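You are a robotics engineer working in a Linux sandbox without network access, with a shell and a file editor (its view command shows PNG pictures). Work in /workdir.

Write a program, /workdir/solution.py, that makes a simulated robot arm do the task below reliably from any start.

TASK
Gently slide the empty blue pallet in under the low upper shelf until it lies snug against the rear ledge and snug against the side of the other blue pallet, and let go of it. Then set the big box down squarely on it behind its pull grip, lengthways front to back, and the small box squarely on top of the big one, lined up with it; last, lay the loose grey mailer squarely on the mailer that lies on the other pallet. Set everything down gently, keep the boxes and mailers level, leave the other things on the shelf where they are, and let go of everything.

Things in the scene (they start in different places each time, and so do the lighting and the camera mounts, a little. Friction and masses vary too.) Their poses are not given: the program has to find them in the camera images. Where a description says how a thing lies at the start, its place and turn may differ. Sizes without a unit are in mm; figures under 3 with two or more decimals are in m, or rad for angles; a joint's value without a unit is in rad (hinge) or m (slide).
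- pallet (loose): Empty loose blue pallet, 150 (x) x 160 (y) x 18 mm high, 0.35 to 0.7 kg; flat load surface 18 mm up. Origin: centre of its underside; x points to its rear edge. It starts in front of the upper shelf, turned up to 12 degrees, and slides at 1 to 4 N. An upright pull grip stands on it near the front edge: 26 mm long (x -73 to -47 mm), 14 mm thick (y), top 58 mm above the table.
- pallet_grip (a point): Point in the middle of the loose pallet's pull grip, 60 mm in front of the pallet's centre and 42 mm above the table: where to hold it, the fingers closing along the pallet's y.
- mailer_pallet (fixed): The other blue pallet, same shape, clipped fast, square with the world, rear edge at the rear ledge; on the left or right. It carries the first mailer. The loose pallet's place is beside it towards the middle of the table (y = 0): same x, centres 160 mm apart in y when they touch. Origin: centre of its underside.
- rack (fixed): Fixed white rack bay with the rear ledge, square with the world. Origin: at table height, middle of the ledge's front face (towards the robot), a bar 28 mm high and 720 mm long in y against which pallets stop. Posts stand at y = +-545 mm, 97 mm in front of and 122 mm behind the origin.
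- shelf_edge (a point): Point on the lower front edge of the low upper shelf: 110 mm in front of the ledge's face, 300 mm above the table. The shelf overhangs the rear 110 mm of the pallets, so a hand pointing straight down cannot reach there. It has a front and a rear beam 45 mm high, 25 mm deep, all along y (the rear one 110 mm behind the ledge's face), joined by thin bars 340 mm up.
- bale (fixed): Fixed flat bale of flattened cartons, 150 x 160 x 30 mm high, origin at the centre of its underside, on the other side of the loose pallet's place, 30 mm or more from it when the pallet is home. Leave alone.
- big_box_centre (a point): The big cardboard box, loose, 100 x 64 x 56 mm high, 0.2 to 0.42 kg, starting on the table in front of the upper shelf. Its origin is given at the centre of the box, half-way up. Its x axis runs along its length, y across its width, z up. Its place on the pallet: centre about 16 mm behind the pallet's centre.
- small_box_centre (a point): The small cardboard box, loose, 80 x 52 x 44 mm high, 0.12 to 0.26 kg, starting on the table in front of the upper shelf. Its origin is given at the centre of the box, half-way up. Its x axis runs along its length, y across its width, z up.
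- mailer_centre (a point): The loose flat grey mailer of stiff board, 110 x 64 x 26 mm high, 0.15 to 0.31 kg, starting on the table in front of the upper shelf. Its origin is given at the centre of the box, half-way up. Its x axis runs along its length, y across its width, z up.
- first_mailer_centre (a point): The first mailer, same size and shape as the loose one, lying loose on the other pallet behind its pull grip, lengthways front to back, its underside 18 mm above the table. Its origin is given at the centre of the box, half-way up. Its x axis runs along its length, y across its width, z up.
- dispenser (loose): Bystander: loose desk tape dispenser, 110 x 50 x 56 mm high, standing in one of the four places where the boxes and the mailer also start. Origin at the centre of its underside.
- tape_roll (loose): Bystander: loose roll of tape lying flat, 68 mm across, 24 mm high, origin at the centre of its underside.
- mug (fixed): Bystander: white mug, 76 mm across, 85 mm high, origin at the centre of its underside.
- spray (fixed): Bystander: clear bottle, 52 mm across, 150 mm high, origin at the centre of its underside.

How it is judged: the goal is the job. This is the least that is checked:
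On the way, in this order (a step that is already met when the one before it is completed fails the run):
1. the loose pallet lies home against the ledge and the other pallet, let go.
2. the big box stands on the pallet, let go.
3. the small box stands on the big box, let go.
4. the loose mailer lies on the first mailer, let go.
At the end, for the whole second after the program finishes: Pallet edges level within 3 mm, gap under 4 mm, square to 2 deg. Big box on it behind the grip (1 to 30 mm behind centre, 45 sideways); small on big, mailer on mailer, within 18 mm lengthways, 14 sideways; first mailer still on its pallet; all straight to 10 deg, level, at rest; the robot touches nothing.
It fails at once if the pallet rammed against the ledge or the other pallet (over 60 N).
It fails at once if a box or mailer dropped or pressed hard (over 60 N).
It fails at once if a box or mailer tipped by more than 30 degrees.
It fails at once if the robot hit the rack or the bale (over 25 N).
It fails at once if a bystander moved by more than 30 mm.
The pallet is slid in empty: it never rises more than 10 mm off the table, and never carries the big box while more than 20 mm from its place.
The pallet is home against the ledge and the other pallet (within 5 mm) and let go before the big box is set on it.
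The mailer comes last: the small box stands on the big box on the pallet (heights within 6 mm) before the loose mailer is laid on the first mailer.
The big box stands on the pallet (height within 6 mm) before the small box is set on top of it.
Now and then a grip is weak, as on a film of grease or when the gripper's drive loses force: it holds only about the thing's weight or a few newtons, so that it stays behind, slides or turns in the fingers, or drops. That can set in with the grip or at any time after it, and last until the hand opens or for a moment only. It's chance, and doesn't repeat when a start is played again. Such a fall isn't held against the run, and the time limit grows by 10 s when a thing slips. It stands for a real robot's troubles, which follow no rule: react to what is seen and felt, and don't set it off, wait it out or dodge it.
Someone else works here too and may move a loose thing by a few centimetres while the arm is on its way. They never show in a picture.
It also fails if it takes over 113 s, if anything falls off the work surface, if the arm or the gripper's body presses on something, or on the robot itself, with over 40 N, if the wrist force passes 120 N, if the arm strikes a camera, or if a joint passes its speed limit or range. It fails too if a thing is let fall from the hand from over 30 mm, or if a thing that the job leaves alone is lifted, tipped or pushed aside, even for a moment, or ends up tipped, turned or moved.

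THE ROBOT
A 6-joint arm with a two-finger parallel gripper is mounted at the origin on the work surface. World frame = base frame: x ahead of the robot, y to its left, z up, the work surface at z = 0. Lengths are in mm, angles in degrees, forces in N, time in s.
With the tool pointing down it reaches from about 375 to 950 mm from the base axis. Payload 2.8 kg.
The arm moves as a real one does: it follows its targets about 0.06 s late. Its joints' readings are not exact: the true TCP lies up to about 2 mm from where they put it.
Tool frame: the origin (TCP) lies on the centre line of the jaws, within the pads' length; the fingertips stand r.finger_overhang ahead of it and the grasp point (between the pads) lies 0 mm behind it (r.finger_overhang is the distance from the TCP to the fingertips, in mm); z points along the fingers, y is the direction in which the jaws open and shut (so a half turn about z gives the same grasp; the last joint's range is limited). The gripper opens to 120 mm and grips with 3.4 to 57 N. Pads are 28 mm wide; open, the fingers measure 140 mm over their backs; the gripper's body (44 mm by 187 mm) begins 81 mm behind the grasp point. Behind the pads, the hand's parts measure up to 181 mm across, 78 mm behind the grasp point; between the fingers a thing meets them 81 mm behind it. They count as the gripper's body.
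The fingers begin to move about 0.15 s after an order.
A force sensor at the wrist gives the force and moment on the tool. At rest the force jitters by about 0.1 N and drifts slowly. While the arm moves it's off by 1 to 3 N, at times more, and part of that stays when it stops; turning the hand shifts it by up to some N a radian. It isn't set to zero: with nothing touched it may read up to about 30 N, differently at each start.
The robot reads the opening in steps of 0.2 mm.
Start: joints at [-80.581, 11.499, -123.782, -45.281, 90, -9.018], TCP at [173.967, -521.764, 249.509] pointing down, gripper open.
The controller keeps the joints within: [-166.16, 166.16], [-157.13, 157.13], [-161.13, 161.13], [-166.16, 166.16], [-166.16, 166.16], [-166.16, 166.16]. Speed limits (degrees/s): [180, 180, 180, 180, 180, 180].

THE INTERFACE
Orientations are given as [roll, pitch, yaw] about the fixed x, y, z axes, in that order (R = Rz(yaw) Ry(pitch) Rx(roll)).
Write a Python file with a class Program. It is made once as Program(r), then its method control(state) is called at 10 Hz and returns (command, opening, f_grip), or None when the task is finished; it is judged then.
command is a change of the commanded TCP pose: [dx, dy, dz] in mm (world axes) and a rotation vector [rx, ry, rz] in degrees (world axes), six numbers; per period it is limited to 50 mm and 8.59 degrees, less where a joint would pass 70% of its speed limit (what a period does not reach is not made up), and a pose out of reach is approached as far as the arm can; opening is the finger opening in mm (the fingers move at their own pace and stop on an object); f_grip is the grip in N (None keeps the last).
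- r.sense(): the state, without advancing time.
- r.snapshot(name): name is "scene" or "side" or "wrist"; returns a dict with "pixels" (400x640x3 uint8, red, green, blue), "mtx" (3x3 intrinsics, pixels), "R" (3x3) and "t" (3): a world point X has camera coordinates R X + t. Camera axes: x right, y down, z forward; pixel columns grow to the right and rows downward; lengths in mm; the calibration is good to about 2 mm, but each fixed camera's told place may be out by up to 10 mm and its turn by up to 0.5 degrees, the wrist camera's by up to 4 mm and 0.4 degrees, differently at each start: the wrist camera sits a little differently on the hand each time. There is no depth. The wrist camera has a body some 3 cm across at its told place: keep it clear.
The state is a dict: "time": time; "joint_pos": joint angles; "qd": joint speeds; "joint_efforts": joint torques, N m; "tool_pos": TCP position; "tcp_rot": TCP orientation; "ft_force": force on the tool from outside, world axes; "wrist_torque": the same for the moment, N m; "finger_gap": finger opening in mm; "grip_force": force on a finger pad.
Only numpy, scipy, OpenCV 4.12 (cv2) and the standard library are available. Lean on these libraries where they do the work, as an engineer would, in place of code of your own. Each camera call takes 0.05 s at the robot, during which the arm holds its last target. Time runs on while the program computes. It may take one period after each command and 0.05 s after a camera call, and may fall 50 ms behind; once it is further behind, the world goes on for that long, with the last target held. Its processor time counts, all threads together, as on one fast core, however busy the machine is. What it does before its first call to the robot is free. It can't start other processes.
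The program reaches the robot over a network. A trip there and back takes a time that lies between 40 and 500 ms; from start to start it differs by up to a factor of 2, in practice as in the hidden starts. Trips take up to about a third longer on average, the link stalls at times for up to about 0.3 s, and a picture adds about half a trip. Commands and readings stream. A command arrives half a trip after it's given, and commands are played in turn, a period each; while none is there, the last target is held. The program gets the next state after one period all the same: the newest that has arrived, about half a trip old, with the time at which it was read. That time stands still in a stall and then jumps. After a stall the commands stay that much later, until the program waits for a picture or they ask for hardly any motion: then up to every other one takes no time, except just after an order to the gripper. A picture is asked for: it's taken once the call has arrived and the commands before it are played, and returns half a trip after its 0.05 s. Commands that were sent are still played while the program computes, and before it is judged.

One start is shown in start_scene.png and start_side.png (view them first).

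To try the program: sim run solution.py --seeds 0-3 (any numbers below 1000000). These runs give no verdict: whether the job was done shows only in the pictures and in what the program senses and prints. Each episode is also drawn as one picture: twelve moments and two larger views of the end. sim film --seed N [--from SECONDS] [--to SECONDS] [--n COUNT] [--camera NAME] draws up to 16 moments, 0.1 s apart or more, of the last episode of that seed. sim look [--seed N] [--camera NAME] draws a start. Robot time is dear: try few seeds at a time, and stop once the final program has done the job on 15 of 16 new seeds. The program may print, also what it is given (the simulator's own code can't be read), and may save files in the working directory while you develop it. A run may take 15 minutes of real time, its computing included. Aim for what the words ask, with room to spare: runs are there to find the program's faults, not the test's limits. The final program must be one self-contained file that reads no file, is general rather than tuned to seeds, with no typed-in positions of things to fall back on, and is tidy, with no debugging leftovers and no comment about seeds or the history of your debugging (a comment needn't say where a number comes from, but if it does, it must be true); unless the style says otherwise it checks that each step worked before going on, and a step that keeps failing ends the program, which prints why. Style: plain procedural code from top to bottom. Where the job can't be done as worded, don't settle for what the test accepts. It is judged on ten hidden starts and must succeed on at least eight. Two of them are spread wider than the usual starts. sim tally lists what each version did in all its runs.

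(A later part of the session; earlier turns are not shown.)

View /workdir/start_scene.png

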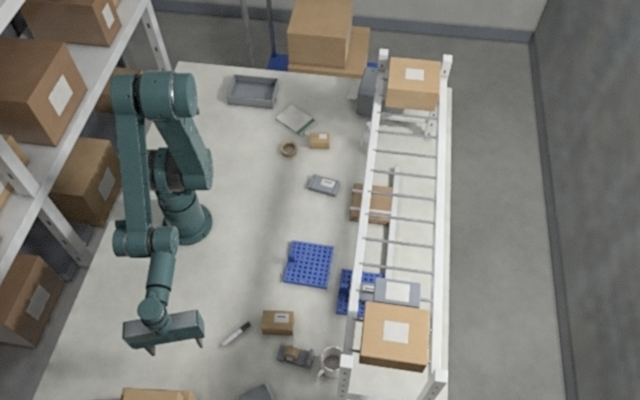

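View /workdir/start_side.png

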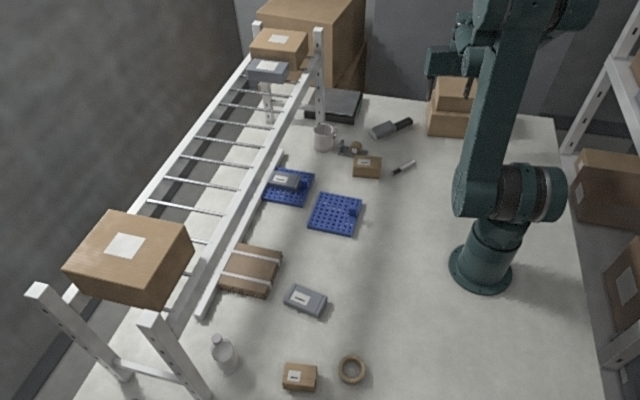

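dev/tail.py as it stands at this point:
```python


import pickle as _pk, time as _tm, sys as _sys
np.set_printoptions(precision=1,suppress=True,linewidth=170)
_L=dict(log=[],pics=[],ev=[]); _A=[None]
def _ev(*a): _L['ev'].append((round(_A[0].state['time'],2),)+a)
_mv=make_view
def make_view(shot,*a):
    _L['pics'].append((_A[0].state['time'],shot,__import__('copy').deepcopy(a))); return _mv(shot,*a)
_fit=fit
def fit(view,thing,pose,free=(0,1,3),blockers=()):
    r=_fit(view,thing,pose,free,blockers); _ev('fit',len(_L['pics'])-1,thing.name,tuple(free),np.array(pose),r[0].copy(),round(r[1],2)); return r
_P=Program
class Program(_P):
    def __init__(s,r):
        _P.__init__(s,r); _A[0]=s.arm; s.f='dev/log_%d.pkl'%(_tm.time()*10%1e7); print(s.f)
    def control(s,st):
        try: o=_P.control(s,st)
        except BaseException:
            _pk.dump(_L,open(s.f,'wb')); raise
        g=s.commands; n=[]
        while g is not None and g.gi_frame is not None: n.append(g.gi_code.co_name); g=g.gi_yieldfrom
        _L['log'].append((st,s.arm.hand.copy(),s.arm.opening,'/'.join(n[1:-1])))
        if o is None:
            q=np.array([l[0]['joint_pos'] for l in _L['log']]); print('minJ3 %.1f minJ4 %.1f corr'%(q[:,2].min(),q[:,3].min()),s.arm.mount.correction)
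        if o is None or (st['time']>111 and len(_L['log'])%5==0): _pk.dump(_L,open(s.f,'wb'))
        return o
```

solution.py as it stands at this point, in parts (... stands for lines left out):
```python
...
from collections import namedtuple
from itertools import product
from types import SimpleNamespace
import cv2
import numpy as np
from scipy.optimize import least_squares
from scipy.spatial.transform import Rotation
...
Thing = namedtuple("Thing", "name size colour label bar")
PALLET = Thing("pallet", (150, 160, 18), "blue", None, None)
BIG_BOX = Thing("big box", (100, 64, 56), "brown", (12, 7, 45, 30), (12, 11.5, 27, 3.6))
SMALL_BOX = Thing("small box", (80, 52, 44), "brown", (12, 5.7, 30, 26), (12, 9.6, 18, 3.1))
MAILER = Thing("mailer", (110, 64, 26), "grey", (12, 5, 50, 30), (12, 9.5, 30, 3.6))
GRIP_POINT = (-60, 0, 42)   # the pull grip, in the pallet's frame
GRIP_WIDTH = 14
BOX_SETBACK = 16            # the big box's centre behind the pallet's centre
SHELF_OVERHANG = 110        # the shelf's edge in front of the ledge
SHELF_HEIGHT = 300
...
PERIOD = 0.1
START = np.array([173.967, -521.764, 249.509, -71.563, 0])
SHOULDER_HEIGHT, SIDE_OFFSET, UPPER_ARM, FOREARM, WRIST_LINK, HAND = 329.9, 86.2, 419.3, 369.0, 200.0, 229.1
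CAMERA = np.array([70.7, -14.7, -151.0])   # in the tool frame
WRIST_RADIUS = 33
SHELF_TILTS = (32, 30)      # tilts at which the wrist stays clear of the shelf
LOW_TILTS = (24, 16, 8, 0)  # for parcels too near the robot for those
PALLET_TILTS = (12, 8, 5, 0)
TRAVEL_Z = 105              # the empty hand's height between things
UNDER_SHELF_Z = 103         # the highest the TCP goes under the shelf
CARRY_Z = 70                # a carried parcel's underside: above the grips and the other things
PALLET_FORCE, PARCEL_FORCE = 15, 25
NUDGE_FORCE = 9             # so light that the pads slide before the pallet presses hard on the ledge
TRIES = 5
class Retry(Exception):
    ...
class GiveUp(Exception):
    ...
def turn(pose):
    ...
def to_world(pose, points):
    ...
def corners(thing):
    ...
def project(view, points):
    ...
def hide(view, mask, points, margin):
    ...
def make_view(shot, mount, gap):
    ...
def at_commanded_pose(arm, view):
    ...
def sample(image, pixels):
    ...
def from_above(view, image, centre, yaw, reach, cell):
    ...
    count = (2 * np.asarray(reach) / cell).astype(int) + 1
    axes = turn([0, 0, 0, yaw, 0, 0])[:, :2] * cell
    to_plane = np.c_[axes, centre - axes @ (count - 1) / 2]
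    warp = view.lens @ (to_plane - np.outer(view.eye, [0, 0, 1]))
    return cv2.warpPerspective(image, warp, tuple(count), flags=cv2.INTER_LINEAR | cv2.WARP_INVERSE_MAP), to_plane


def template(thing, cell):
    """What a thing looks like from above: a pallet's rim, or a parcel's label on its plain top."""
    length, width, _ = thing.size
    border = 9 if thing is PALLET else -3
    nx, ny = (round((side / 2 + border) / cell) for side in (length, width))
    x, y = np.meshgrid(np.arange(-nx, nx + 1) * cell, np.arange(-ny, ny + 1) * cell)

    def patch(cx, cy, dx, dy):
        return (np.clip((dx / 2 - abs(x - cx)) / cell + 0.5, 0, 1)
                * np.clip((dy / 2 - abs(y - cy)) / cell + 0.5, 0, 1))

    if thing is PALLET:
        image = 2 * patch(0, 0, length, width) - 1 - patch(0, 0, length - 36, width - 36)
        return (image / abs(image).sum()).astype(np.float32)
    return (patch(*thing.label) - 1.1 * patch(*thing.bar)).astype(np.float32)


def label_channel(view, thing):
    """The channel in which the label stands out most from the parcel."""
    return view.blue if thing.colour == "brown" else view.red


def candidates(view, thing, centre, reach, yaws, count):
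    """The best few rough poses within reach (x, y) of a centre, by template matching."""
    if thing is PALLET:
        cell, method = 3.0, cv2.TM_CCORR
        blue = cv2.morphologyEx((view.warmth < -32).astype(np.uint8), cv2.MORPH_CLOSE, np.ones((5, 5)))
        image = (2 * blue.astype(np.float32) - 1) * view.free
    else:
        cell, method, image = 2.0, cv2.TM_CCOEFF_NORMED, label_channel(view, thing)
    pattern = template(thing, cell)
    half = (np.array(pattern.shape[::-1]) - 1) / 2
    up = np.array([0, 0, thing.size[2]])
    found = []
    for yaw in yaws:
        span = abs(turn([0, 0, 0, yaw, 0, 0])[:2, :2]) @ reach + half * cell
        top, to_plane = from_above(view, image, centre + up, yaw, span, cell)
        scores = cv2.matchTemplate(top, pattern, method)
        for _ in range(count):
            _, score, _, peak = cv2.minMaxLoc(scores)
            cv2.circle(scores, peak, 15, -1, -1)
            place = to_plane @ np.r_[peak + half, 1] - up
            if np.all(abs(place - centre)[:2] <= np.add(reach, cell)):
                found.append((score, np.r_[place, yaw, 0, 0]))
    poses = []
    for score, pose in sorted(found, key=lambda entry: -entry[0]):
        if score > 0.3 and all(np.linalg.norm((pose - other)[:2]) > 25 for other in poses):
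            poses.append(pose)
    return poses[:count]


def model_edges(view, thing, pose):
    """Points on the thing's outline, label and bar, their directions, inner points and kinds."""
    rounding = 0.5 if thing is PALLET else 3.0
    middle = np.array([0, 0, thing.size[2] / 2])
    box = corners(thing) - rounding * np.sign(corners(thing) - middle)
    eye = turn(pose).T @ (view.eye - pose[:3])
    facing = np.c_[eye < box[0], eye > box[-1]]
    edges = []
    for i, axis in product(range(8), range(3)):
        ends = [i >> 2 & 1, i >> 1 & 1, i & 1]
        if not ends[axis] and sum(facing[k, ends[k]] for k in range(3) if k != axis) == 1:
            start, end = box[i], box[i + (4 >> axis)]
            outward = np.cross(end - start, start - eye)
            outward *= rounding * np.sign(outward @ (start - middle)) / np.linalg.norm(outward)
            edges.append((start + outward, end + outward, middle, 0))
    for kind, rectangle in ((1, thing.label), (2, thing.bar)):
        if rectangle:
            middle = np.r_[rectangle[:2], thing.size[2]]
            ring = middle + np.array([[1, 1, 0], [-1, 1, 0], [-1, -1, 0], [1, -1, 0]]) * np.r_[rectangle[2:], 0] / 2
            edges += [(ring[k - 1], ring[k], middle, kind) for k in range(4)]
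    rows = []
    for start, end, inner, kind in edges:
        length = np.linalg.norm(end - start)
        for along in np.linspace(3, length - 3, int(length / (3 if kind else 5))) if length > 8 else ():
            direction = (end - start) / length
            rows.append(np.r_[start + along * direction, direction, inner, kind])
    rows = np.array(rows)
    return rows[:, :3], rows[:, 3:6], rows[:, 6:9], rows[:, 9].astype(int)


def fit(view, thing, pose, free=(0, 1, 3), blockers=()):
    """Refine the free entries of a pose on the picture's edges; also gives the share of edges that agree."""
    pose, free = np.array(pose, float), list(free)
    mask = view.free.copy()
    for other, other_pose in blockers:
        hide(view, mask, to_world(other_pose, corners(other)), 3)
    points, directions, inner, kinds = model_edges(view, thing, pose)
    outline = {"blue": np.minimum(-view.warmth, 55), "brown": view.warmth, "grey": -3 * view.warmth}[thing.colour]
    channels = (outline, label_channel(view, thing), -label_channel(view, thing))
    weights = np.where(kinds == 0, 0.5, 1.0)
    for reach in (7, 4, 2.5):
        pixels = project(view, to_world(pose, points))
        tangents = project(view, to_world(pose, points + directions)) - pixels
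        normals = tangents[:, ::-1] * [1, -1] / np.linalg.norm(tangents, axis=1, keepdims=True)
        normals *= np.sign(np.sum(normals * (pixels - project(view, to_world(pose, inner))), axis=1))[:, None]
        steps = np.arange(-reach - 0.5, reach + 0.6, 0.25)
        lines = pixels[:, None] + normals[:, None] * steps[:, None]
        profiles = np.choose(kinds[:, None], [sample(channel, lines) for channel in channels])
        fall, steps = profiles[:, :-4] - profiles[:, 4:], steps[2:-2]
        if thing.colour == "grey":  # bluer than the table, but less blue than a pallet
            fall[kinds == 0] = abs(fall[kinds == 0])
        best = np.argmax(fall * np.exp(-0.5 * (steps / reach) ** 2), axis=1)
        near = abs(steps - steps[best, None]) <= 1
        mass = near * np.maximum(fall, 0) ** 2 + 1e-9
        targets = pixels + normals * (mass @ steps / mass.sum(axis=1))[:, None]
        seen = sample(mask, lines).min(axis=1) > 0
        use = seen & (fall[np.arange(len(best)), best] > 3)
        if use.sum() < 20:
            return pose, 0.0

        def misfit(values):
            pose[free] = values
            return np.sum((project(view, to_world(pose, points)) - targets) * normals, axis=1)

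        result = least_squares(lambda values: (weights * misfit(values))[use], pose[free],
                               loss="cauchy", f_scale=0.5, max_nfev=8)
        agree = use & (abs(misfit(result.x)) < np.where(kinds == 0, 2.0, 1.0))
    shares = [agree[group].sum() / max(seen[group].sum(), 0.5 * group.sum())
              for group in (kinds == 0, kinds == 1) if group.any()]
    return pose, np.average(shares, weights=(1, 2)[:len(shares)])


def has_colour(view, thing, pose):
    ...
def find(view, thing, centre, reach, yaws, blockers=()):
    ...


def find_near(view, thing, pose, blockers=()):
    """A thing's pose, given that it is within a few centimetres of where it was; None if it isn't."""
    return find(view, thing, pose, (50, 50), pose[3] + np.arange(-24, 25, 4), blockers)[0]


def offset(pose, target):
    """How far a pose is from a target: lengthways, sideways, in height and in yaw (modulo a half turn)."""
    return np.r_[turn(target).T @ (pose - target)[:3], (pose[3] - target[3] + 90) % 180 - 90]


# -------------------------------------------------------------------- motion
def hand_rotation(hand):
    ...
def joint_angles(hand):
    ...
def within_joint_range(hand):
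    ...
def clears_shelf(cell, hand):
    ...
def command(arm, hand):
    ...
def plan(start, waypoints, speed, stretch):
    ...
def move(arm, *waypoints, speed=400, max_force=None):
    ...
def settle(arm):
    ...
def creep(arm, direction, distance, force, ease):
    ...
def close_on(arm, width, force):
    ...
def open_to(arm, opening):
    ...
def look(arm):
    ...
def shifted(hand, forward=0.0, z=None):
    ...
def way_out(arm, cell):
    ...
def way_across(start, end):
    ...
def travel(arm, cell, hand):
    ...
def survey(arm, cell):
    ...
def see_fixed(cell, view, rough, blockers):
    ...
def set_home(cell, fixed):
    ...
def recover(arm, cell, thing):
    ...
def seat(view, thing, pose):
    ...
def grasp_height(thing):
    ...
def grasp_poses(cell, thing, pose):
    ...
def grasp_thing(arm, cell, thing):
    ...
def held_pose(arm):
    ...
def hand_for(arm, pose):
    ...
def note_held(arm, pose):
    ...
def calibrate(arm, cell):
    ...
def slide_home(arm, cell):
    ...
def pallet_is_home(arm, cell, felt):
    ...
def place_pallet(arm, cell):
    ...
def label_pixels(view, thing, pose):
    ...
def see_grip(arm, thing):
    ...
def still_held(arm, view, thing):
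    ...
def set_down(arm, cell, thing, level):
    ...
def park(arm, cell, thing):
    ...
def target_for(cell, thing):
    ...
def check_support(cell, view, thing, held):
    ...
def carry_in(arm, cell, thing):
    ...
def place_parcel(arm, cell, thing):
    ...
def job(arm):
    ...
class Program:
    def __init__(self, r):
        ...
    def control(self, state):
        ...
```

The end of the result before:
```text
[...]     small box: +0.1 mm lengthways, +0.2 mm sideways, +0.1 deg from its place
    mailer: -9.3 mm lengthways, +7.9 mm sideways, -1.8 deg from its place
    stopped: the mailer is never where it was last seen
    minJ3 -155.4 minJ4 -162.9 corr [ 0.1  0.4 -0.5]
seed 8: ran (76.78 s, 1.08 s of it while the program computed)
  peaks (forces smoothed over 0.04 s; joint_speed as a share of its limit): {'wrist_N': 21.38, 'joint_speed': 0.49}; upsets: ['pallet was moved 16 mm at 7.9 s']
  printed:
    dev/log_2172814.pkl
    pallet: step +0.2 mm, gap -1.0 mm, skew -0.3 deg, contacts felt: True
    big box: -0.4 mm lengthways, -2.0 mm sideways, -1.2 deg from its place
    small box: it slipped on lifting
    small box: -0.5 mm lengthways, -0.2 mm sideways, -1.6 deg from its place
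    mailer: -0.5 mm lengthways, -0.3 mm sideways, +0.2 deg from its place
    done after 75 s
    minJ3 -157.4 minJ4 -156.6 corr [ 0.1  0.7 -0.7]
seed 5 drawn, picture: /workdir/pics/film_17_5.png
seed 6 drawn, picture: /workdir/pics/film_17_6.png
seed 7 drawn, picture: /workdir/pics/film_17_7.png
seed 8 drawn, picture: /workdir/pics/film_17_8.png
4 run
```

```bash
cd /workdir; sed -i "s|(_tm.time()\*10%1e7)|(_tm.time_ns()//1000%10**9)|" dev/tail.py; f=dev/log_2172808.pkl; python3 dev/show.py $f pfi 46 90 | awk '$1>46' | cut -c1-150 | head -130
```

View /workdir/dev/sheet.png

View /workdir/pics/film_17_6.png

```text
46.4 place_parcel/carry_in/set_down/creep [682.2  18.7  97.3  -0.4  32. ] F [-0.4 -4.6 -0.8] gap 52.0 25.0
47.5 place_parcel/carry_in/set_down/open_to [682.2  18.7  93.9  -0.4  32. ] F [-4.9 -4.8  8. ] gap 52.0 25.0
48.0 place_parcel/move [682.2  18.7  96.9  -0.4  32. ] F [-1.1 -5.1 -0.7] gap 69.6 0.0
49.2 place_parcel/look [540.4  19.6 103.   -0.4  32. ] F [-1.9 -4.4 -0.2] gap 70.0 0.0
49.3 place_parcel/recover/travel/move [540.4  19.6 104.5  -0.4  32. ] F [-1.9 -4.6 -0.4] gap 70.0 0.0
50.4 place_parcel/recover/look [520.4  18.7 170.    0.   30. ] F [-0.6 -4.3 -0.2] gap 70.0 0.0
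50.5 place_parcel/grasp_thing/travel/move [520.4  18.7 170.    0.   30. ] F [-0.9 -5.   0.3] gap 70.0 0.0
53.1 place_parcel/grasp_thing/look [389.1 339.9  79.9  11.5  32. ] F [-1.3 -4.  -0.5] gap 82.1 0.0
53.2 place_parcel/grasp_thing/move [389.8 340.3  79.9  11.5  32. ] F [ 0.5 -4.6 -2.2] gap 82.1 0.0
54.8 place_parcel/grasp_thing/close_on [426.4 347.9  20.5  11.5  32. ] F [ 0.8 -6.2 -0.9] gap 82.1 0.0
55.4 place_parcel/carry_in/see_grip/look [426.4 347.9  20.5  11.5  32. ] F [-0.5 -5.   0.5] gap 63.8 25.0
55.5 place_parcel/carry_in/move [426.4 347.9  22.6  11.5  32. ] F [-0.5 -5.2  0.4] gap 63.8 25.0
56.7 place_parcel/carry_in/look [426.4 347.9  90.5  11.5  32. ] F [-0.8 -5.9 -1.9] gap 63.8 25.0
56.8 place_parcel/carry_in/move [426.4 344.3  90.5  11.2  32. ] F [-0.6 -5.9 -2.4] gap 63.8 25.0
58.6 place_parcel/carry_in/look [539.2 175.1  90.5  -0.2  32. ] F [ 0.1 -6.5 -2.2] gap 63.8 25.0
58.7 place_parcel/carry_in/move [541.4 175.2  90.5  -0.3  32. ] F [ 0.6 -5.6 -1.9] gap 63.8 25.0
60.5 place_parcel/carry_in/look [680.4 175.2  90.5  -0.4  32. ] F [-0.1 -3.8 -2.5] gap 63.8 25.0
60.6 place_parcel/carry_in/set_down/move [680.4 175.2  89.   -0.4  32. ] F [ 1.1 -4.  -3.7] gap 63.8 25.0
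61.5 place_parcel/carry_in/set_down/creep/settle [680.4 175.2  68.   -0.4  32. ] F [-0.4 -5.2 -2.8] gap 63.8 25.0
61.9 place_parcel/carry_in/set_down/creep [680.4 175.2  67.3  -0.4  32. ] F [-0.6 -4.8 -2.9] gap 63.8 25.0
62.9 place_parcel/carry_in/set_down/open_to [680.4 175.2  64.6  -0.4  32. ] F [-4.7 -4.9  5.9] gap 63.8 25.0
63.4 place_parcel/move [680.4 175.2  67.8  -0.4  32. ] F [ 0.3 -4.7 -0.3] gap 81.4 0.0
64.8 place_parcel/look [540.4 176.2 103.   -0.4  32. ] F [-1.7 -5.5 -0.7] gap 82.1 0.0
64.9 place_parcel/recover/travel/move [540.4 176.2 104.5  -0.4  32. ] F [-0.3 -4.7 -0. ] gap 82.1 0.0
65.9 place_parcel/recover/look [520.4 175.2 170.    0.   30. ] F [-1.  -5.4 -0.2] gap 82.1 0.0
66.0 place_parcel/recover/travel/move [520.4 175.2 170.    0.   30. ] F [-1.5 -5.   0.5] gap 82.1 0.0
67.9 place_parcel/recover/look [520.4 285.2 200.    0.   30. ] F [-1.4 -5.1 -0.5] gap 82.1 0.0
68.0 place_parcel/grasp_thing/travel/move [520.4 285.2 200.    0.   30. ] F [-0.4 -4.7 -0.2] gap 82.1 0.0
70.2 place_parcel/grasp_thing/look [562.9 185.9 103.   -2.2  32. ] F [-0.8 -6.6 -0.7] gap 82.1 0.0
70.3 place_parcel/grasp_thing/travel/move [565.1 183.6 103.   -1.7  32. ] F [ 1.1 -5.2 -0. ] gap 82.1 0.0
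71.0 place_parcel/grasp_thing/look [571.7 176.8 103.   -0.3  32. ] F [-1.4 -4.4  0.8] gap 82.1 0.0
71.0 place_parcel/grasp_thing/recover/travel/move [571.7 176.8 103.   -0.3  32. ] F [ 0.  -5.2  0.8] gap 82.1 0.0
72.6 place_parcel/grasp_thing/recover/look [520.4 176.1 170.    0.   30. ] F [-0.8 -3.8 -0.8] gap 82.1 0.0
72.7 place_parcel/grasp_thing/recover/travel/move [520.4 176.1 170.    0.   30. ] F [-0.5 -5.  -0.2] gap 82.1 0.0
74.3 place_parcel/grasp_thing/recover/look [520.4 286.1 200.    0.   30. ] F [-0.4 -3.6 -0. ] gap 82.1 0.0
74.4 place_parcel/grasp_thing/travel/move [520.4 286.1 200.    0.   30. ] F [-0.3 -5.4 -0.1] gap 82.1 0.0
76.6 place_parcel/grasp_thing/look [561.1 186.5 103.   -2.   32. ] F [-1.3 -4.8  1.4] gap 82.1 0.0
76.7 place_parcel/grasp_thing/travel/move [563.7 184.1 103.   -1.6  32. ] F [ 0.  -4.3  0.5] gap 82.1 0.0
77.3 place_parcel/grasp_thing/look [571.6 176.6 103.   -0.3  32. ] F [-0.1 -5.3 -0.6] gap 82.1 0.0
77.4 place_parcel/grasp_thing/recover/travel/move [571.6 176.6 103.   -0.3  32. ] F [ 0.3 -5.6  0.3] gap 82.1 0.0
79.0 place_parcel/grasp_thing/recover/look [520.4 176.1 170.    0.   30. ] F [-1.5 -5.3  2.8] gap 82.1 0.0
79.0 place_parcel/grasp_thing/recover/travel/move [520.4 176.1 170.    0.   30. ] F [-0.8 -5.1 -0.4] gap 82.1 0.0
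80.7 place_parcel/grasp_thing/recover/look [520.4 286.1 200.    0.   30. ] F [ 0.9 -5.1  0.2] gap 82.1 0.0
80.8 place_parcel/grasp_thing/travel/move [520.4 286.1 200.    0.   30. ] F [-0.4 -4.6  0.4] gap 82.1 0.0
83.0 place_parcel/grasp_thing/look [561.  186.6 103.   -2.   32. ] F [ 0.4 -4.1  1.7] gap 82.1 0.0
83.1  [561.  186.6 103.   -2.   32. ] F [ 0.  -4.7  0.7] gap 82.1 0.0
50.73 19 small box 4 [653.7 -64.7  50.5  90.1   0.    0. ] d [-32.5  20.7  50.5  -0.6   0.    0. ] 0.58
50.73 19 small box 6 [653.4 -61.7  54.3  91.4  -2.1  -3. ] d [-0.3  3.   3.7  1.3 -2.1 -3. ] 0.59
50.73 19 small box 4 [683.9  18.8  72.1   0.1   0.    0. ] d [-57.5   1.8  72.1  -2.9   0.    0. ] 0.89
50.73 19 small box 6 [676.6  15.2  79.3  -3.1   2.2  -6.1] d [-7.3 -3.6  7.2 -3.2  2.2 -6.1] 0.9
50.73 19 small box 4 [683.8  18.8  72.2  -0.3   0.    0. ] d [-42.6  -1.3  54.2   2.8   0.    0. ] 0.89
50.73 19 small box 6 [676.5  15.2  79.4  -3.1   2.1  -6.1] d [-7.2 -3.6  7.2 -2.9  2.1 -6.1] 0.88
50.73 19 small box 6 [653.4 -61.3  55.   91.8  -2.3  -3.6] d [ 0.5  3.7  3.9  6.2 -2.3 -3.6] 0.58
50.73 19 small box 4 [683.7  18.8  72.3  -0.2   0.    0. ] d [-22.8  -0.2  28.3   2.4   0.    0. ] 0.89
50.73 19 small box 6 [676.6  15.2  79.3  -3.1   2.1  -6.1] d [-7.1 -3.5  7.1 -2.9  2.1 -6.1] 0.88
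50.73 19 small box 3 [657.9 -67.1  44.   90.    0.    0. ] d [-0.3  0.2  0.  -0.   0.   0. ] 0.56
50.73 19 small box 4 [653.9 -64.8  50.3  90.    0.    0. ] d [-4.1  2.3  6.3  0.   0.   0. ] 0.58
50.73 19 small box 6 [654.2 -61.4  54.6  91.9  -2.3  -4.3] d [ 0.3  3.4  4.3  1.9 -2.3 -4.3] 0.59
50.73 19 small box 3 [682.2  18.9  74.   -0.3   0.    0. ] d [-0.4 -0.6  0.   2.9  0.   0. ] 0.91
50.73 19 small box 6 [676.7  15.2  79.2  -3.1   2.1  -6. ] d [ 0.1  0.1 -0.1 -0.  -0.   0.1] 0.88
53.5 20 mailer 3 [426.4 347.9   0.   11.5   0.    0. ] d [-1.   0.2  0.   0.   0.   0. ] 1.0
55.77 21 mailer 3 [426.2 348.9   0.   11.2   0.    0. ] d [-0.2  1.   0.  -0.3  0.   0. ] 0.92
55.77 21 mailer 5 [425.4 349.    2.   11.2   1.2   0. ] d [-0.7  0.1  2.  -0.   1.2  0. ] 0.92
57.1 22 mailer 5 [425.  348.9  72.2  11.1   2.5   0. ] d [-1.3  1.   2.2 -0.3  2.5  0. ] 0.89
58.97 23 mailer 5 [538.8 176.4  71.7  -0.6   1.1   0. ] d [-0.4  1.2  1.7 -0.3  1.1  0. ] 0.91
58.97 23 mailer 3 [680.4 175.2  18.   -0.4   0.    0. ] d [ 1.2  0.7  0.  -0.2  0.   0. ] 0.96
60.86 24 mailer 5 [679.  176.5  72.5  -0.8   3.2   0. ] d [-1.4  1.3  2.5 -0.3  3.2  0. ] 0.89
66.3 26 mailer 3 [658.2 194.6   0.  -90.8   0.    0. ] d [-0.2 -0.7  0.  -0.8  0.   0. ] 0.52
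66.3 26 mailer 4 [654.8 194.2   7.3 -90.7   0.    0. ] d [-3.3 -0.4  7.3  0.1  0.   0. ] 0.57
66.3 26 mailer 6 [658.6 192.1  11.4 -90.8  -4.5  12.3] d [ 3.8 -2.1  4.1 -0.1 -4.5 12.3] 0.55
66.3 26 mailer 6 [656.9 192.6  13.  -90.2  -3.2  10.4] d [ 2.4 -1.5  3.7  1.7 -3.2 10.4] 0.52
66.3 26 mailer 3 [637.2 192.5  44.  -89.1   0.    0. ] d [-1.2  1.2  0.   0.9  0.   0. ] 0.55
66.3 26 mailer 4 [639.7 192.8  38.6 -89.3   0.    0. ] d [ 2.6  0.3 -5.4 -0.2  0.   0. ] 0.57
66.3 26 mailer 6 [640.4 194.   37.3 -88.    2.9   0.2] d [ 0.7  1.2 -1.3  1.3  2.9  0.2] 0.53
66.3 26 mailer 4 [631.2 157.9  65.2   2.    0.    0. ] d [-13.6   3.1  21.2   0.    0.    0. ] 0.66
66.3 26 mailer 6 [631.3 156.6  65.2   1.4   0.2  -3.3] d [ 0.  -1.3  0.  -0.6  0.2 -3.3] 0.65
68.32 27 mailer 6 [659.2 178.9   7.8 -91.3  -4.6  12.3] d [ 7.  -3.3 -4.5  1.3 -4.6 12.3] 0.54
68.32 27 mailer 3 [700.6 163.5  18.    2.    0.    0. ] d [ 2.2 -1.8  0.   2.   0.   0. ] 0.54
68.32 27 mailer 4 [679.4 177.   48.2  -0.4   0.    0. ] d [-21.2  13.5  30.2  -2.4   0.    0. ] 0.92
68.32 27 mailer 6 [671.1 183.3  59.1  -2.2   4.6   3.9] d [-8.3  6.3 10.9 -1.8  4.6  3.9] 0.95
68.32 27 mailer 3 [681.9 175.2  44.   -0.2   0.    0. ] d [ 1.5 -0.1  0.  -0.2  0.   0. ] 0.92
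68.32 27 mailer 4 [679.4 176.9  48.   -0.3   0.    0. ] d [-2.5  1.8  4.  -0.1  0.   0. ] 0.93
68.32 27 mailer 6 [671.2 183.2  58.9  -2.2   4.6   3.9] d [-8.2  6.3 10.9 -1.8  4.6  3.9] 0.95
68.32 27 mailer 3 [637.8 194.6  44.  -89.5   0.    0. ] d [-0.6  3.4  0.   0.5  0.   0. ] 0.55
68.32 27 mailer 4 [642.2 191.5  33.6 -89.9   0.    0. ] d [  4.5  -3.1 -10.4  -0.4   0.    0. ] 0.55
68.32 27 mailer 6 [657.8 180.4  10.3 -91.9  -5.8  11.7] d [ 15.6 -11.1 -23.4  -2.   -5.8  11.7] 0.54
68.32 27 mailer 4 [633.1 196.2  54.8 -88.8   0.    0. ] d [  7.7  -6.  -19.2   0.5   0.    0. ] 0.52
68.32 27 mailer 6 [639.4 194.6  40.  -88.7   2.8  -0.3] d [  6.2  -1.6 -14.8   0.1   2.8  -0.3] 0.54
68.32 27 mailer 4 [642.5 284.9  92.4  89.7   0.    0. ] d [-11.1   2.1  18.4  -0.4   0.    0. ] 0.51
68.32 27 mailer 6 [644.1 285.5  92.   89.8  -1.9  -4.3] d [ 1.6  0.7 -0.4  0.  -1.9 -4.3] 0.55
68.32 27 mailer 3 [673.7 180.3  56.   -1.    0.    0. ] d [-1.2  0.1  0.   1.1  0.   0. ] 0.82
68.32 27 mailer 6 [671.3 183.2  58.8  -2.1   4.6   3.9] d [ 0.1 -0.  -0.1  0.   0.   0. ] 0.95
68.32 27 mailer 3 [681.9 175.2  44.   -0.3   0.    0. ] d [-0.1  0.   0.   1.9  0.   0. ] 0.94
68.32 27 mailer 6 [671.3 183.2  58.8  -2.1   4.6   3.9] d [ 0.1 -0.  -0.1  0.   0.   0. ] 0.95
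70.59 28 mailer 6 [678.6 177.2  47.3  -0.2   1.9   1.9] d [  7.4  -6.  -11.6   1.9  -2.7  -2. ] 0.95
70.59 28 mailer 6 [678.3 177.3  47.5  -0.4   2.    2. ] d [-0.2  0.1  0.3 -0.1  0.1  0.1] 0.94
70.59 28 mailer 3 [681.7 176.1  44.   -0.3   0.    0. ] d [-0.   0.2  0.   0.   0.   0. ] 0.97
70.59 28 mailer 6 [678.4 177.3  47.5  -0.4   2.    1.9] d [ 0.  -0.  -0.  -0.  -0.  -0.1] 0.94
72.97 30 mailer 3 [658.5 194.5   0.  -91.3   0.    0. ] d [ 0.9  0.4  0.  -1.3  0.   0. ] 0.55
72.97 30 mailer 4 [656.9 194.3   3.5 -91.1   0.    0. ] d [-1.6 -0.2  3.5  0.1  0.   0. ] 0.55
72.97 30 mailer 6 [657.8 192.4   6.1 -92.7  -4.5   4.3] d [ 0.9 -1.9  2.6 -1.5 -4.5  4.3] 0.56
72.97 30 mailer 3 [650.6 193.8  18.  -91.9   0.    0. ] d [ 0.9  1.7  0.  -1.9  0.   0. ] 0.52
72.97 30 mailer 4 [657.  194.3   3.4 -91.1   0.    0. ] d [  6.4   0.5 -14.6   0.8   0.    0. ] 0.54
72.97 30 mailer 6 [657.9 192.3   5.8 -92.7  -4.6   4.3] d [ 0.9 -2.   2.5 -1.6 -4.6  4.3] 0.55
72.97 30 mailer 3 [637.9 192.5  44.  -90.2   0.    0. ] d [ 0.3  0.3  0.  -0.2  0.   0. ] 0.54
72.97 30 mailer 4 [633.1 191.3  55.  -90.7   0.    0. ] d [-4.8 -1.2 11.  -0.4  0.   0. ] 0.56
72.97 30 mailer 6 [629.6 191.1  54.4 -90.7  -0.7  -7.1] d [-3.6 -0.2 -0.6  0.  -0.7 -7.1] 0.59
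72.97 30 mailer 4 [629.1 159.1  69.5   0.9   0.    0. ] d [-11.7   4.4  25.5  -0.3   0.    0. ] 0.61
72.97 30 mailer 6 [627.9 158.7  71.    0.8   1.2  -1.6] d [-1.2 -0.4  1.5 -0.   1.2 -1.6] 0.61
74.69 31 mailer 6 [659.6 179.3   8.  -91.3  -7.6  13.9] d [ 2.   1.1 14.7 -0.6 -7.6 13.9] 0.53
74.69 31 mailer 3 [700.7 163.2  18.    2.9   0.    0. ] d [ 1.  -0.9  0.   2.9  0.   0. ] 0.55
74.69 31 mailer 4 [678.8 177.1  48.4  -0.4   0.    0. ] d [-21.9  13.9  30.4  -3.3   0.    0. ] 0.93
74.69 31 mailer 6 [669.5 184.3  60.8  -2.    4.6   4.5] d [-9.3  7.2 12.5 -1.7  4.6  4.5] 0.93
74.69 31 mailer 3 [681.6 175.2  44.   -0.2   0.    0. ] d [-0.1  1.   0.  -0.2  0.   0. ] 0.93
74.69 31 mailer 4 [678.8 177.1  48.3  -0.4   0.    0. ] d [-2.8  1.9  4.3 -0.1  0.   0. ] 0.94
74.69 31 mailer 6 [669.4 184.3  60.9  -2.1   4.6   4.5] d [-9.4  7.2 12.5 -1.7  4.6  4.5] 0.93
74.69 31 mailer 3 [637.7 194.7  44.  -88.9   0.    0. ] d [-0.   2.5  0.   1.1  0.   0. ] 0.53
74.69 31 mailer 4 [641.7 192.   35.2 -89.6   0.    0. ] d [ 4.  -2.7 -8.8 -0.7  0.   0. ] 0.52
74.69 31 mailer 6 [644.3 193.3  35.9 -87.4   2.3   6.9] d [2.6 1.4 0.7 2.2 2.3 6.9] 0.53
74.69 31 mailer 4 [630.3 189.1  59.6 -87.4   0.    0. ] d [  6.4  -7.5 -14.4  -2.9   0.    0. ] 0.59
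74.69 31 mailer 6 [632.3 188.3  60.6 -89.7  -8.7   4.5] d [ 2.  -0.8  1.  -2.4 -8.7  4.5] 0.59
74.69 31 mailer 6 [644.4 286.7  95.7  91.3  -2.7  -9.5] d [ 1.1  1.7  4.8  1.5 -2.7 -9.5] 0.54
74.69 31 mailer 3 [673.3 180.3  56.   -1.    0.    0. ] d [-0.9  0.1  0.   1.1  0.   0. ] 0.83
74.69 31 mailer 6 [669.4 184.3  60.9  -2.1   4.6   4.5] d [-0.1  0.   0.1 -0.1  0.   0. ] 0.93
74.69 31 mailer 6 [669.4 184.3  60.9  -2.1   4.6   4.5] d [-0.1  0.   0.1 -0.1  0.   0. ] 0.93
76.97 32 mailer 6 [669.5 176.8  49.4  -3.2  14.6  -1.1] d [  0.   -7.4 -11.5  -1.2  10.   -5.6] 0.72
76.97 32 mailer 6 [673.7 175.4  45.5  -2.   12.2  -2.3] d [ 4.2 -1.4 -3.9  1.2 -2.4 -1.3] 0.78
76.97 32 mailer 3 [681.6 176.1  44.   -0.3   0.    0. ] d [ 1.9 -0.1  0.   1.8  0.   0. ] 0.95
76.97 32 mailer 6 [671.1 175.6  48.7  -1.1  13.1  -1.9] d [-2.5  0.2  3.3  0.9  0.9  0.5] 0.78
79.31 34 mailer 3 [658.6 194.6   0.  -91.3   0.    0. ] d [ 0.9  0.4  0.  -1.3  0.   0. ] 0.55
```

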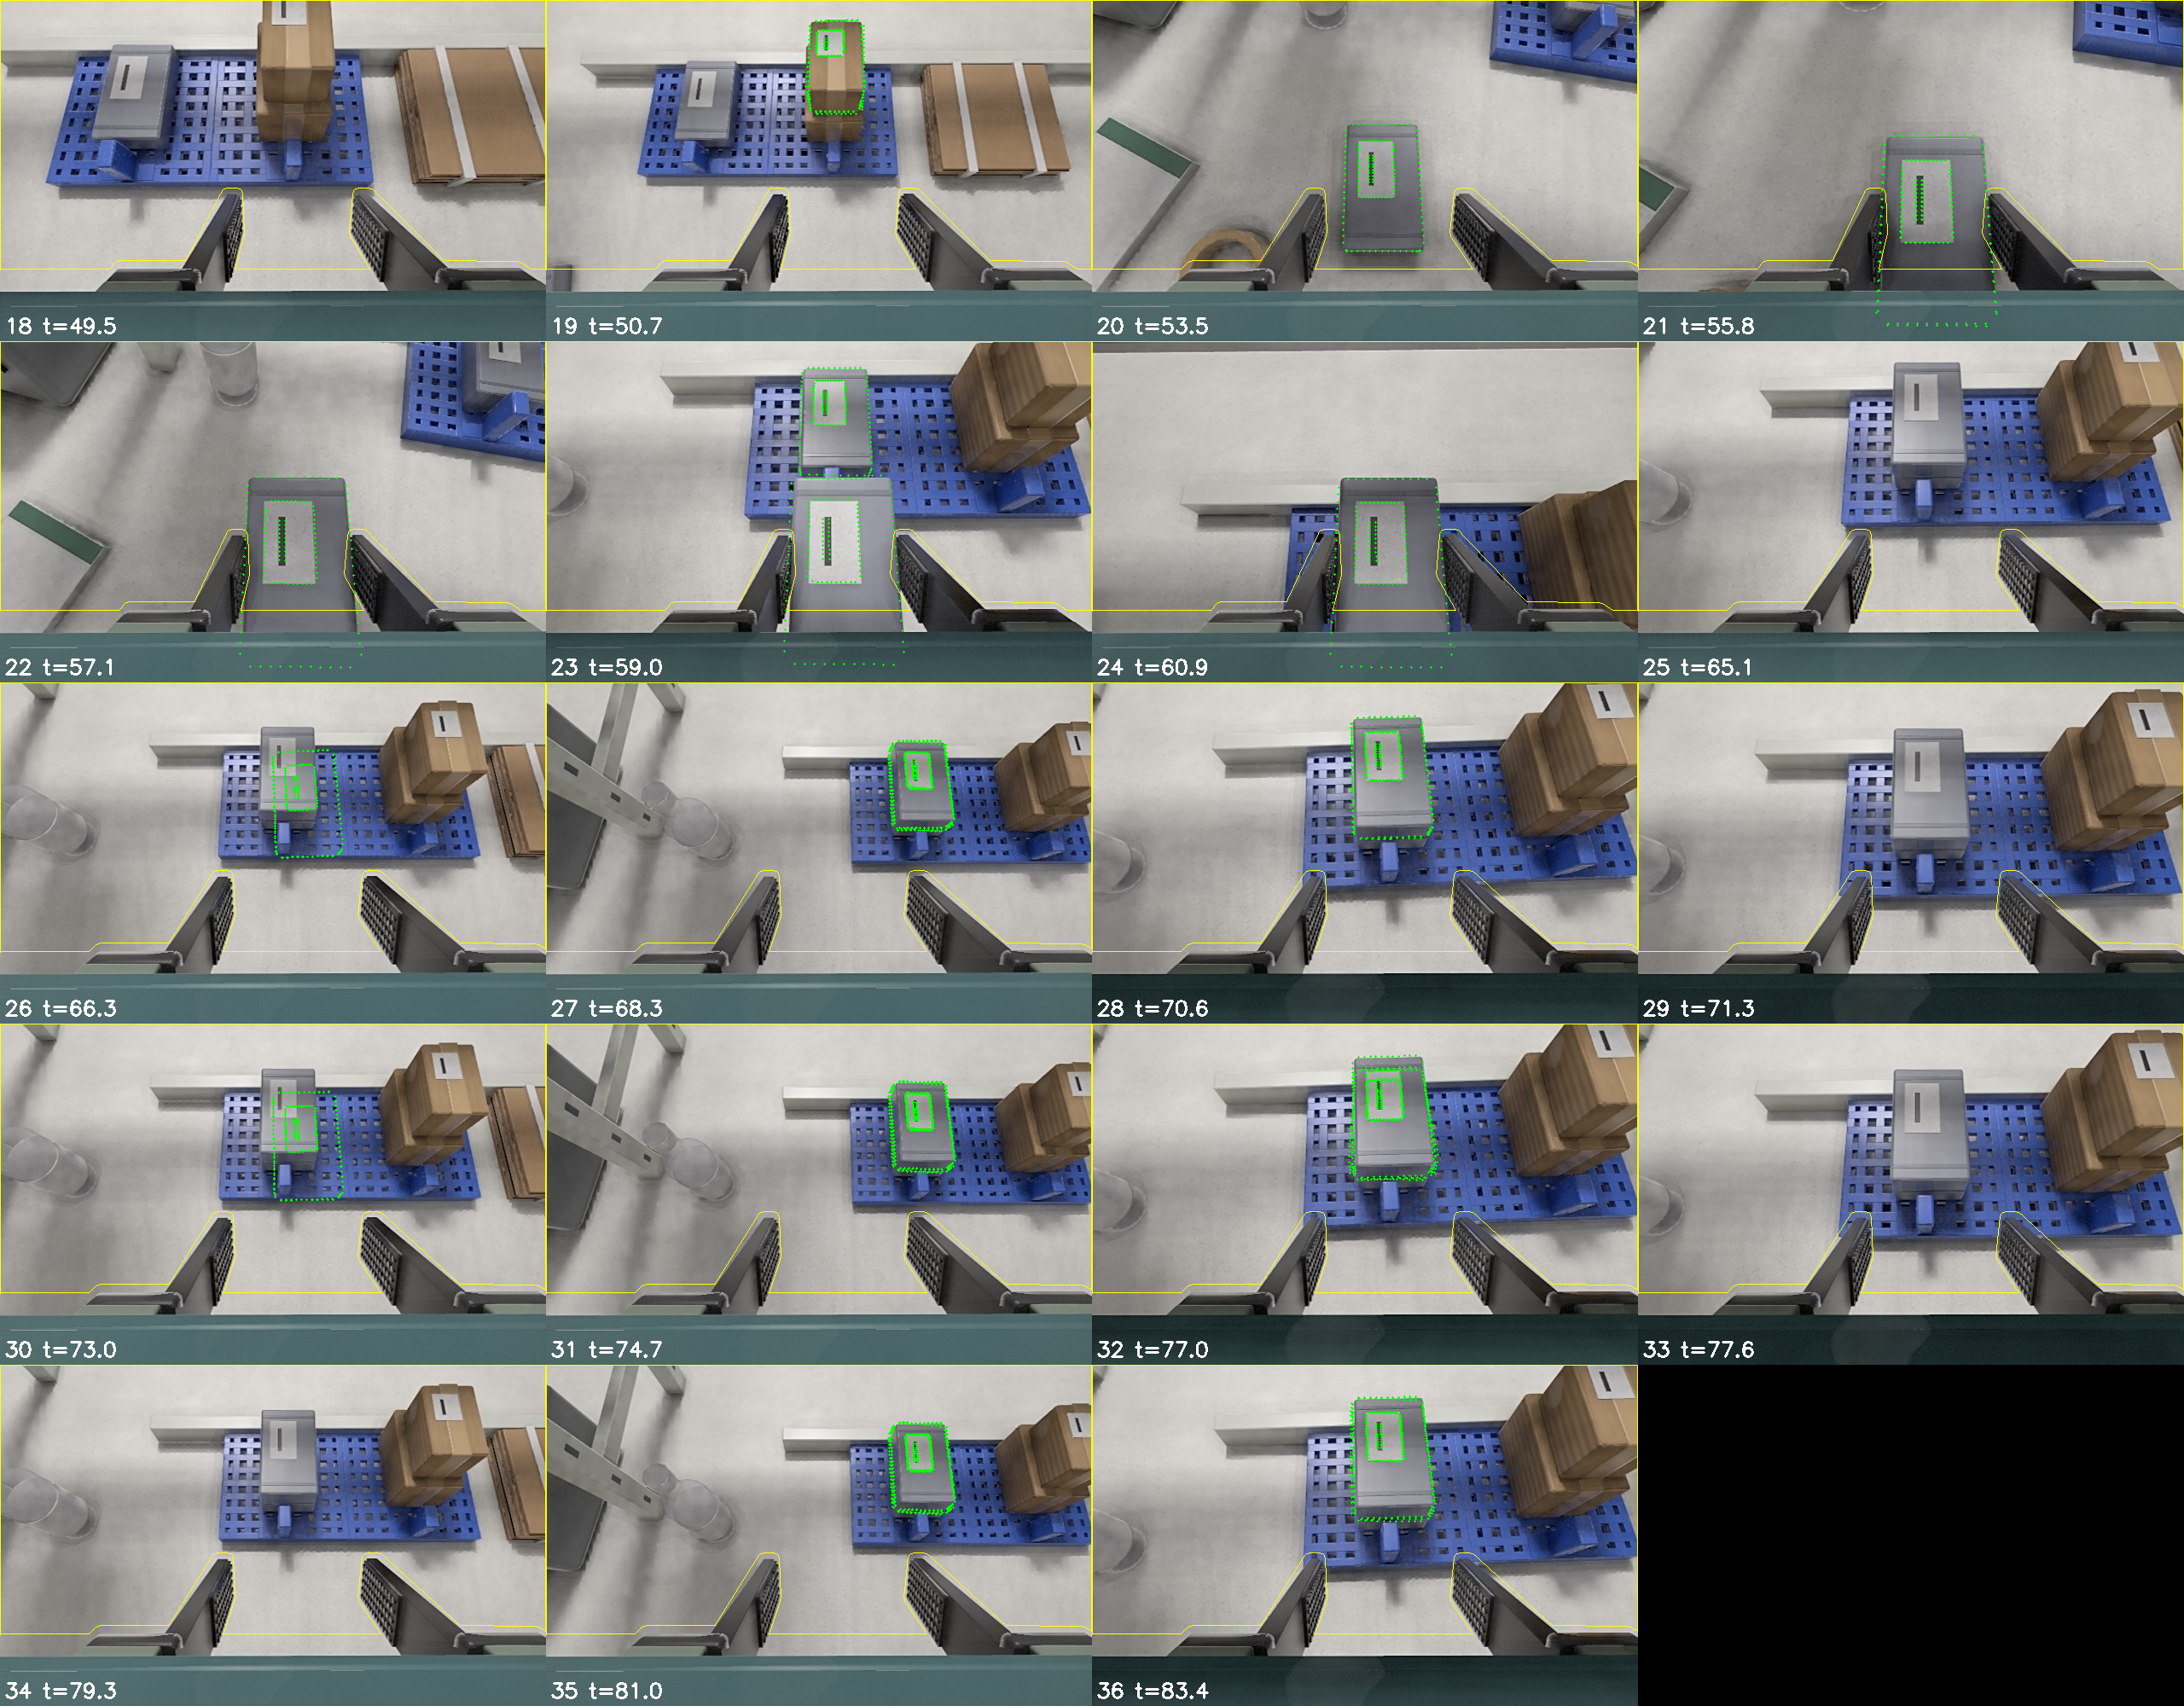

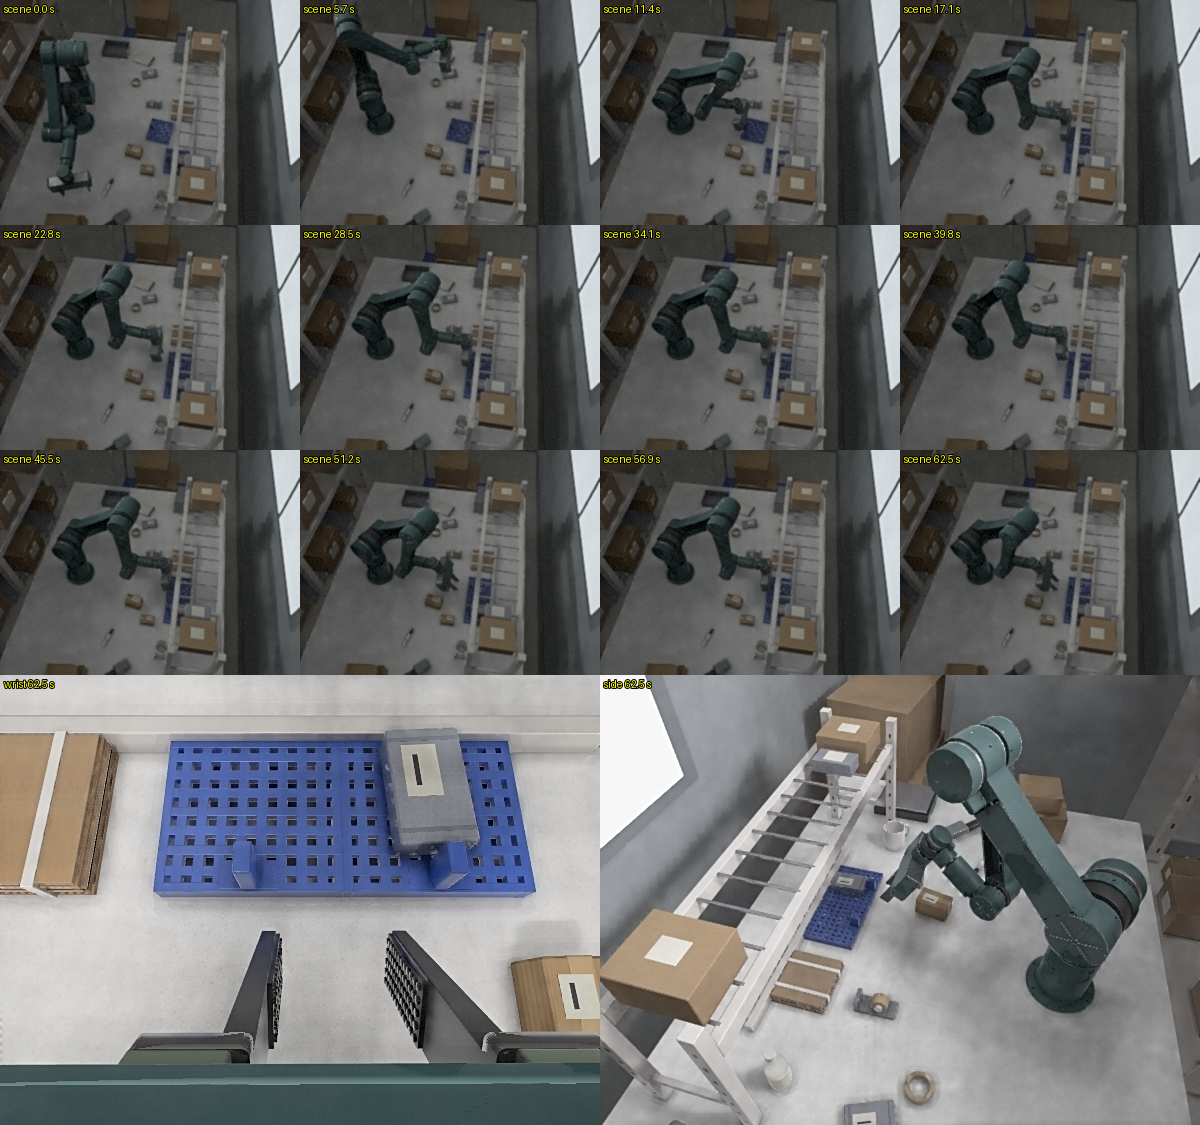

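```bash
cd /workdir; python3 - <<'E'
exec(open('dev/ed.py').read())
sub("def template","def label_channel",'''def templates(thing, cell):
    """What a thing looks like from above: a pallet's rim, or a parcel's label and (for glare) its bar alone.

    Each comes with the place of its middle on the thing."""
    def picture(middle, extent, patches):
        nx, ny = (round(side / 2 / cell) for side in extent)
        x, y = np.meshgrid(middle[0] + np.arange(-nx, nx + 1) * cell, middle[1] + np.arange(-ny, ny + 1) * cell)
        return sum(shade * np.clip((dx / 2 - abs(x - cx)) / cell + 0.5, 0, 1)
                   * np.clip((dy / 2 - abs(y - cy)) / cell + 0.5, 0, 1)
                   for shade, (cx, cy, dx, dy) in patches).astype(np.float32), np.array(middle)

    size = np.array(thing.size[:2])
    if thing is PALLET:
        image, middle = picture((0, 0), size + 18, [(-1, (0, 0, *(size + 30))), (2, (0, 0, *size)),
                                                    (-1, (0, 0, *(size - 36)))])
        return [(image / abs(image).sum(), middle)]
    return [picture((0, 0), size - 6, [(1, thing.label), (-1.1, thing.bar)]),
            picture(thing.label[:2], np.array(thing.label[2:]) - 6, [(-1, thing.bar)])]


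''')
sub("    pattern = template(thing, cell)","def model_edges",'''    up = np.array([0, 0, thing.size[2]])
    patterns = templates(thing, cell)
    found = [[] for _ in patterns]
    for yaw in yaws:
        span = abs(turn([0, 0, 0, yaw, 0, 0])[:2, :2]) @ reach + np.array(thing.size[:2]) / 2 + 10
        top, to_plane = from_above(view, image, centre + up, yaw, span, cell)
        for (pattern, middle), peaks in zip(patterns, found):
            scores = cv2.matchTemplate(top, pattern, method)
            for _ in range(count):
                _, score, _, peak = cv2.minMaxLoc(scores)
                cv2.circle(scores, peak, 15, -1, -1)
                place = to_plane @ np.r_[peak + (np.array(pattern.shape[::-1]) - 1) / 2 - middle / cell, 1] - up
                if score > 0.3 and np.all(abs(place - centre)[:2] <= reach + cell):
                    peaks.append((score, np.r_[place, yaw, 0, 0]))
    poses = []
    for peaks in found:
        kept = []
        for _, pose in sorted(peaks, key=lambda entry: -entry[0]):
            if len(kept) < count and all(np.linalg.norm((pose - other)[:2]) > 25 for other in kept):
                kept.append(pose)
        poses += kept
    return [pose for pose in poses if has_colour(view, thing, pose)]


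''')
rep('''    weights = np.where(kinds == 0, 0.5, 1.0)
''','''    weights = np.where(kinds > 0, 1.0, np.where(points[:, 2] > 4, 0.5, 0.15))   # shadows blur the lower edges
''')
rep('''        if thing.colour == "grey":  # bluer than the table, but less blue than a pallet
            fall[kinds == 0] = abs(fall[kinds == 0])
''','''        if thing.colour == "grey":   # bluer than the table but not than a pallet; in glare, as light as its label
            fall[kinds < 2] = np.maximum(fall, -0.7 * fall)[kinds < 2]
''')
sub("    shares = [agree","def find(",'''    shares = [agree[kinds == kind].sum() / max(seen[kinds == kind].sum(), 0.5 * np.sum(kinds == kind))
              for kind in np.unique(kinds)]
    return pose, np.average(shares, weights=(2, 3, 1)[:len(shares)])


def has_colour(view, thing, pose):
    """Whether the plain part of a parcel's top is brown or grey, as it should be."""
    spots = [(x, y, thing.size[2]) for x in range(-24, 25, 8) for y in (-14, -20)]
    warmth = np.median(sample(view.warmth, project(view, to_world(pose, spots))[None]))
    return {"blue": True, "brown": warmth > 6, "grey": -30 < warmth < 8}[thing.colour]


''')
sub("def find(","def offset",'''def find(view, thing, centre, reach, yaws, blockers=(), guesses=()):
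    """The best-fitting level pose of a thing near a centre and its quality, or (None, 0)."""
    best = None, 0.0
    for rough in [*candidates(view, thing, np.array(centre[:3], float), np.array(reach), yaws, 2), *guesses]:
        pose, quality = fit(view, thing, rough, blockers=blockers)
        if quality > max(best[1], 0.65) and has_colour(view, thing, pose):
            best = pose, quality
        if best[1] > 0.9:
            break
    return best


def find_near(view, thing, pose, blockers=()):
    """A thing's pose, given that it is within a few centimetres of where it was; None if it isn't."""
    return find(view, thing, pose, (50, 50), pose[3] + np.arange(-24, 25, 4), blockers, [pose])[0]


''')
save()
E
cat > dev/t4.py <<'E'
# label offsets: label-only fit vs outline-only fit on close, level views; and in-hand lateral offset
import sys,pickle,glob,numpy as np
src=open('solution.py').read().replace("    for reach in (7, 4, 2.5):","    weights=weights*np.where(kinds==0,W[0],W[1])\n    for reach in (7, 4, 2.5):")
W=[1,1]; exec(src)
np.set_printoptions(precision=2,suppress=True,linewidth=190)
T={t.name:t for t in (BIG_BOX,SMALL_BOX,MAILER)}; D={}; H={}
for f in sorted(glob.glob('dev/log_217*.pkl')):
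    L=pickle.load(open(f,'rb'))
    for e in L['ev']:
        if e[3] in T and len(e[4])==3 and e[-1]>.88 and e[2]>3 and e[6][2]==0:
            t,shot,a=L['pics'][e[2]]; v=make_view(shot,*a)
            W[:]=0,1; p=fit(v,T[e[3]],e[6])[0]; W[:]=1,0; o=fit(v,T[e[3]],e[6])[0]
            if a[1]<T[e[3]].size[1]+2: H.setdefault(e[3],[]).append((v.axes.T@(p[:3]-v.tcp))[1])
            else: D.setdefault(e[3],[]).append(offset(p,o)[[0,1,3]])
for k in D: print(k,len(D[k]),np.mean(D[k],0),np.std(D[k],0),'in hand',-np.array(H.get(k,[])))
L=pickle.load(open('dev/log_2172808.pkl','rb')); W[:]=1,1
for k in (25,26,29,30,33):
    t,shot,a=L['pics'][k]; v=make_view(shot,*a); p=np.array([670,190,44,5,0,0.]); print(k,find(v,MAILER,p,(50,50),np.arange(-24,25,4)))
E
python3 dev/t4.py
```

```text
big box 6 [-0.22 -1.09 -0.02] [0.34 0.19 0.15] in hand [-1.15 -1.19]
small box 6 [-0.23  0.39 -0.16] [0.21 0.1  0.21] in hand []
mailer 5 [ 0.05  0.88 -0.04] [0.23 0.19 0.2 ] in hand [0.74 1.05 1.  ]
25 (array([681.71, 176.07,  44.  ,  -0.15,   0.  ,   0.  ]), np.float64(0.942857142857143))
26 (array([681.17, 175.54,  44.  ,   0.16,   0.  ,   0.  ]), np.float64(0.9285714285714285))
29 (array([681.78, 176.04,  44.  ,  -0.06,   0.  ,   0.  ]), np.float64(0.9238095238095237))
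30 (array([681.15, 175.56,  44.  ,   0.03,   0.  ,   0.  ]), np.float64(0.9476190476190477))
33 (array([681.61, 176.06,  44.  ,  -0.13,   0.  ,   0.  ]), np.float64(0.942857142857143))
```

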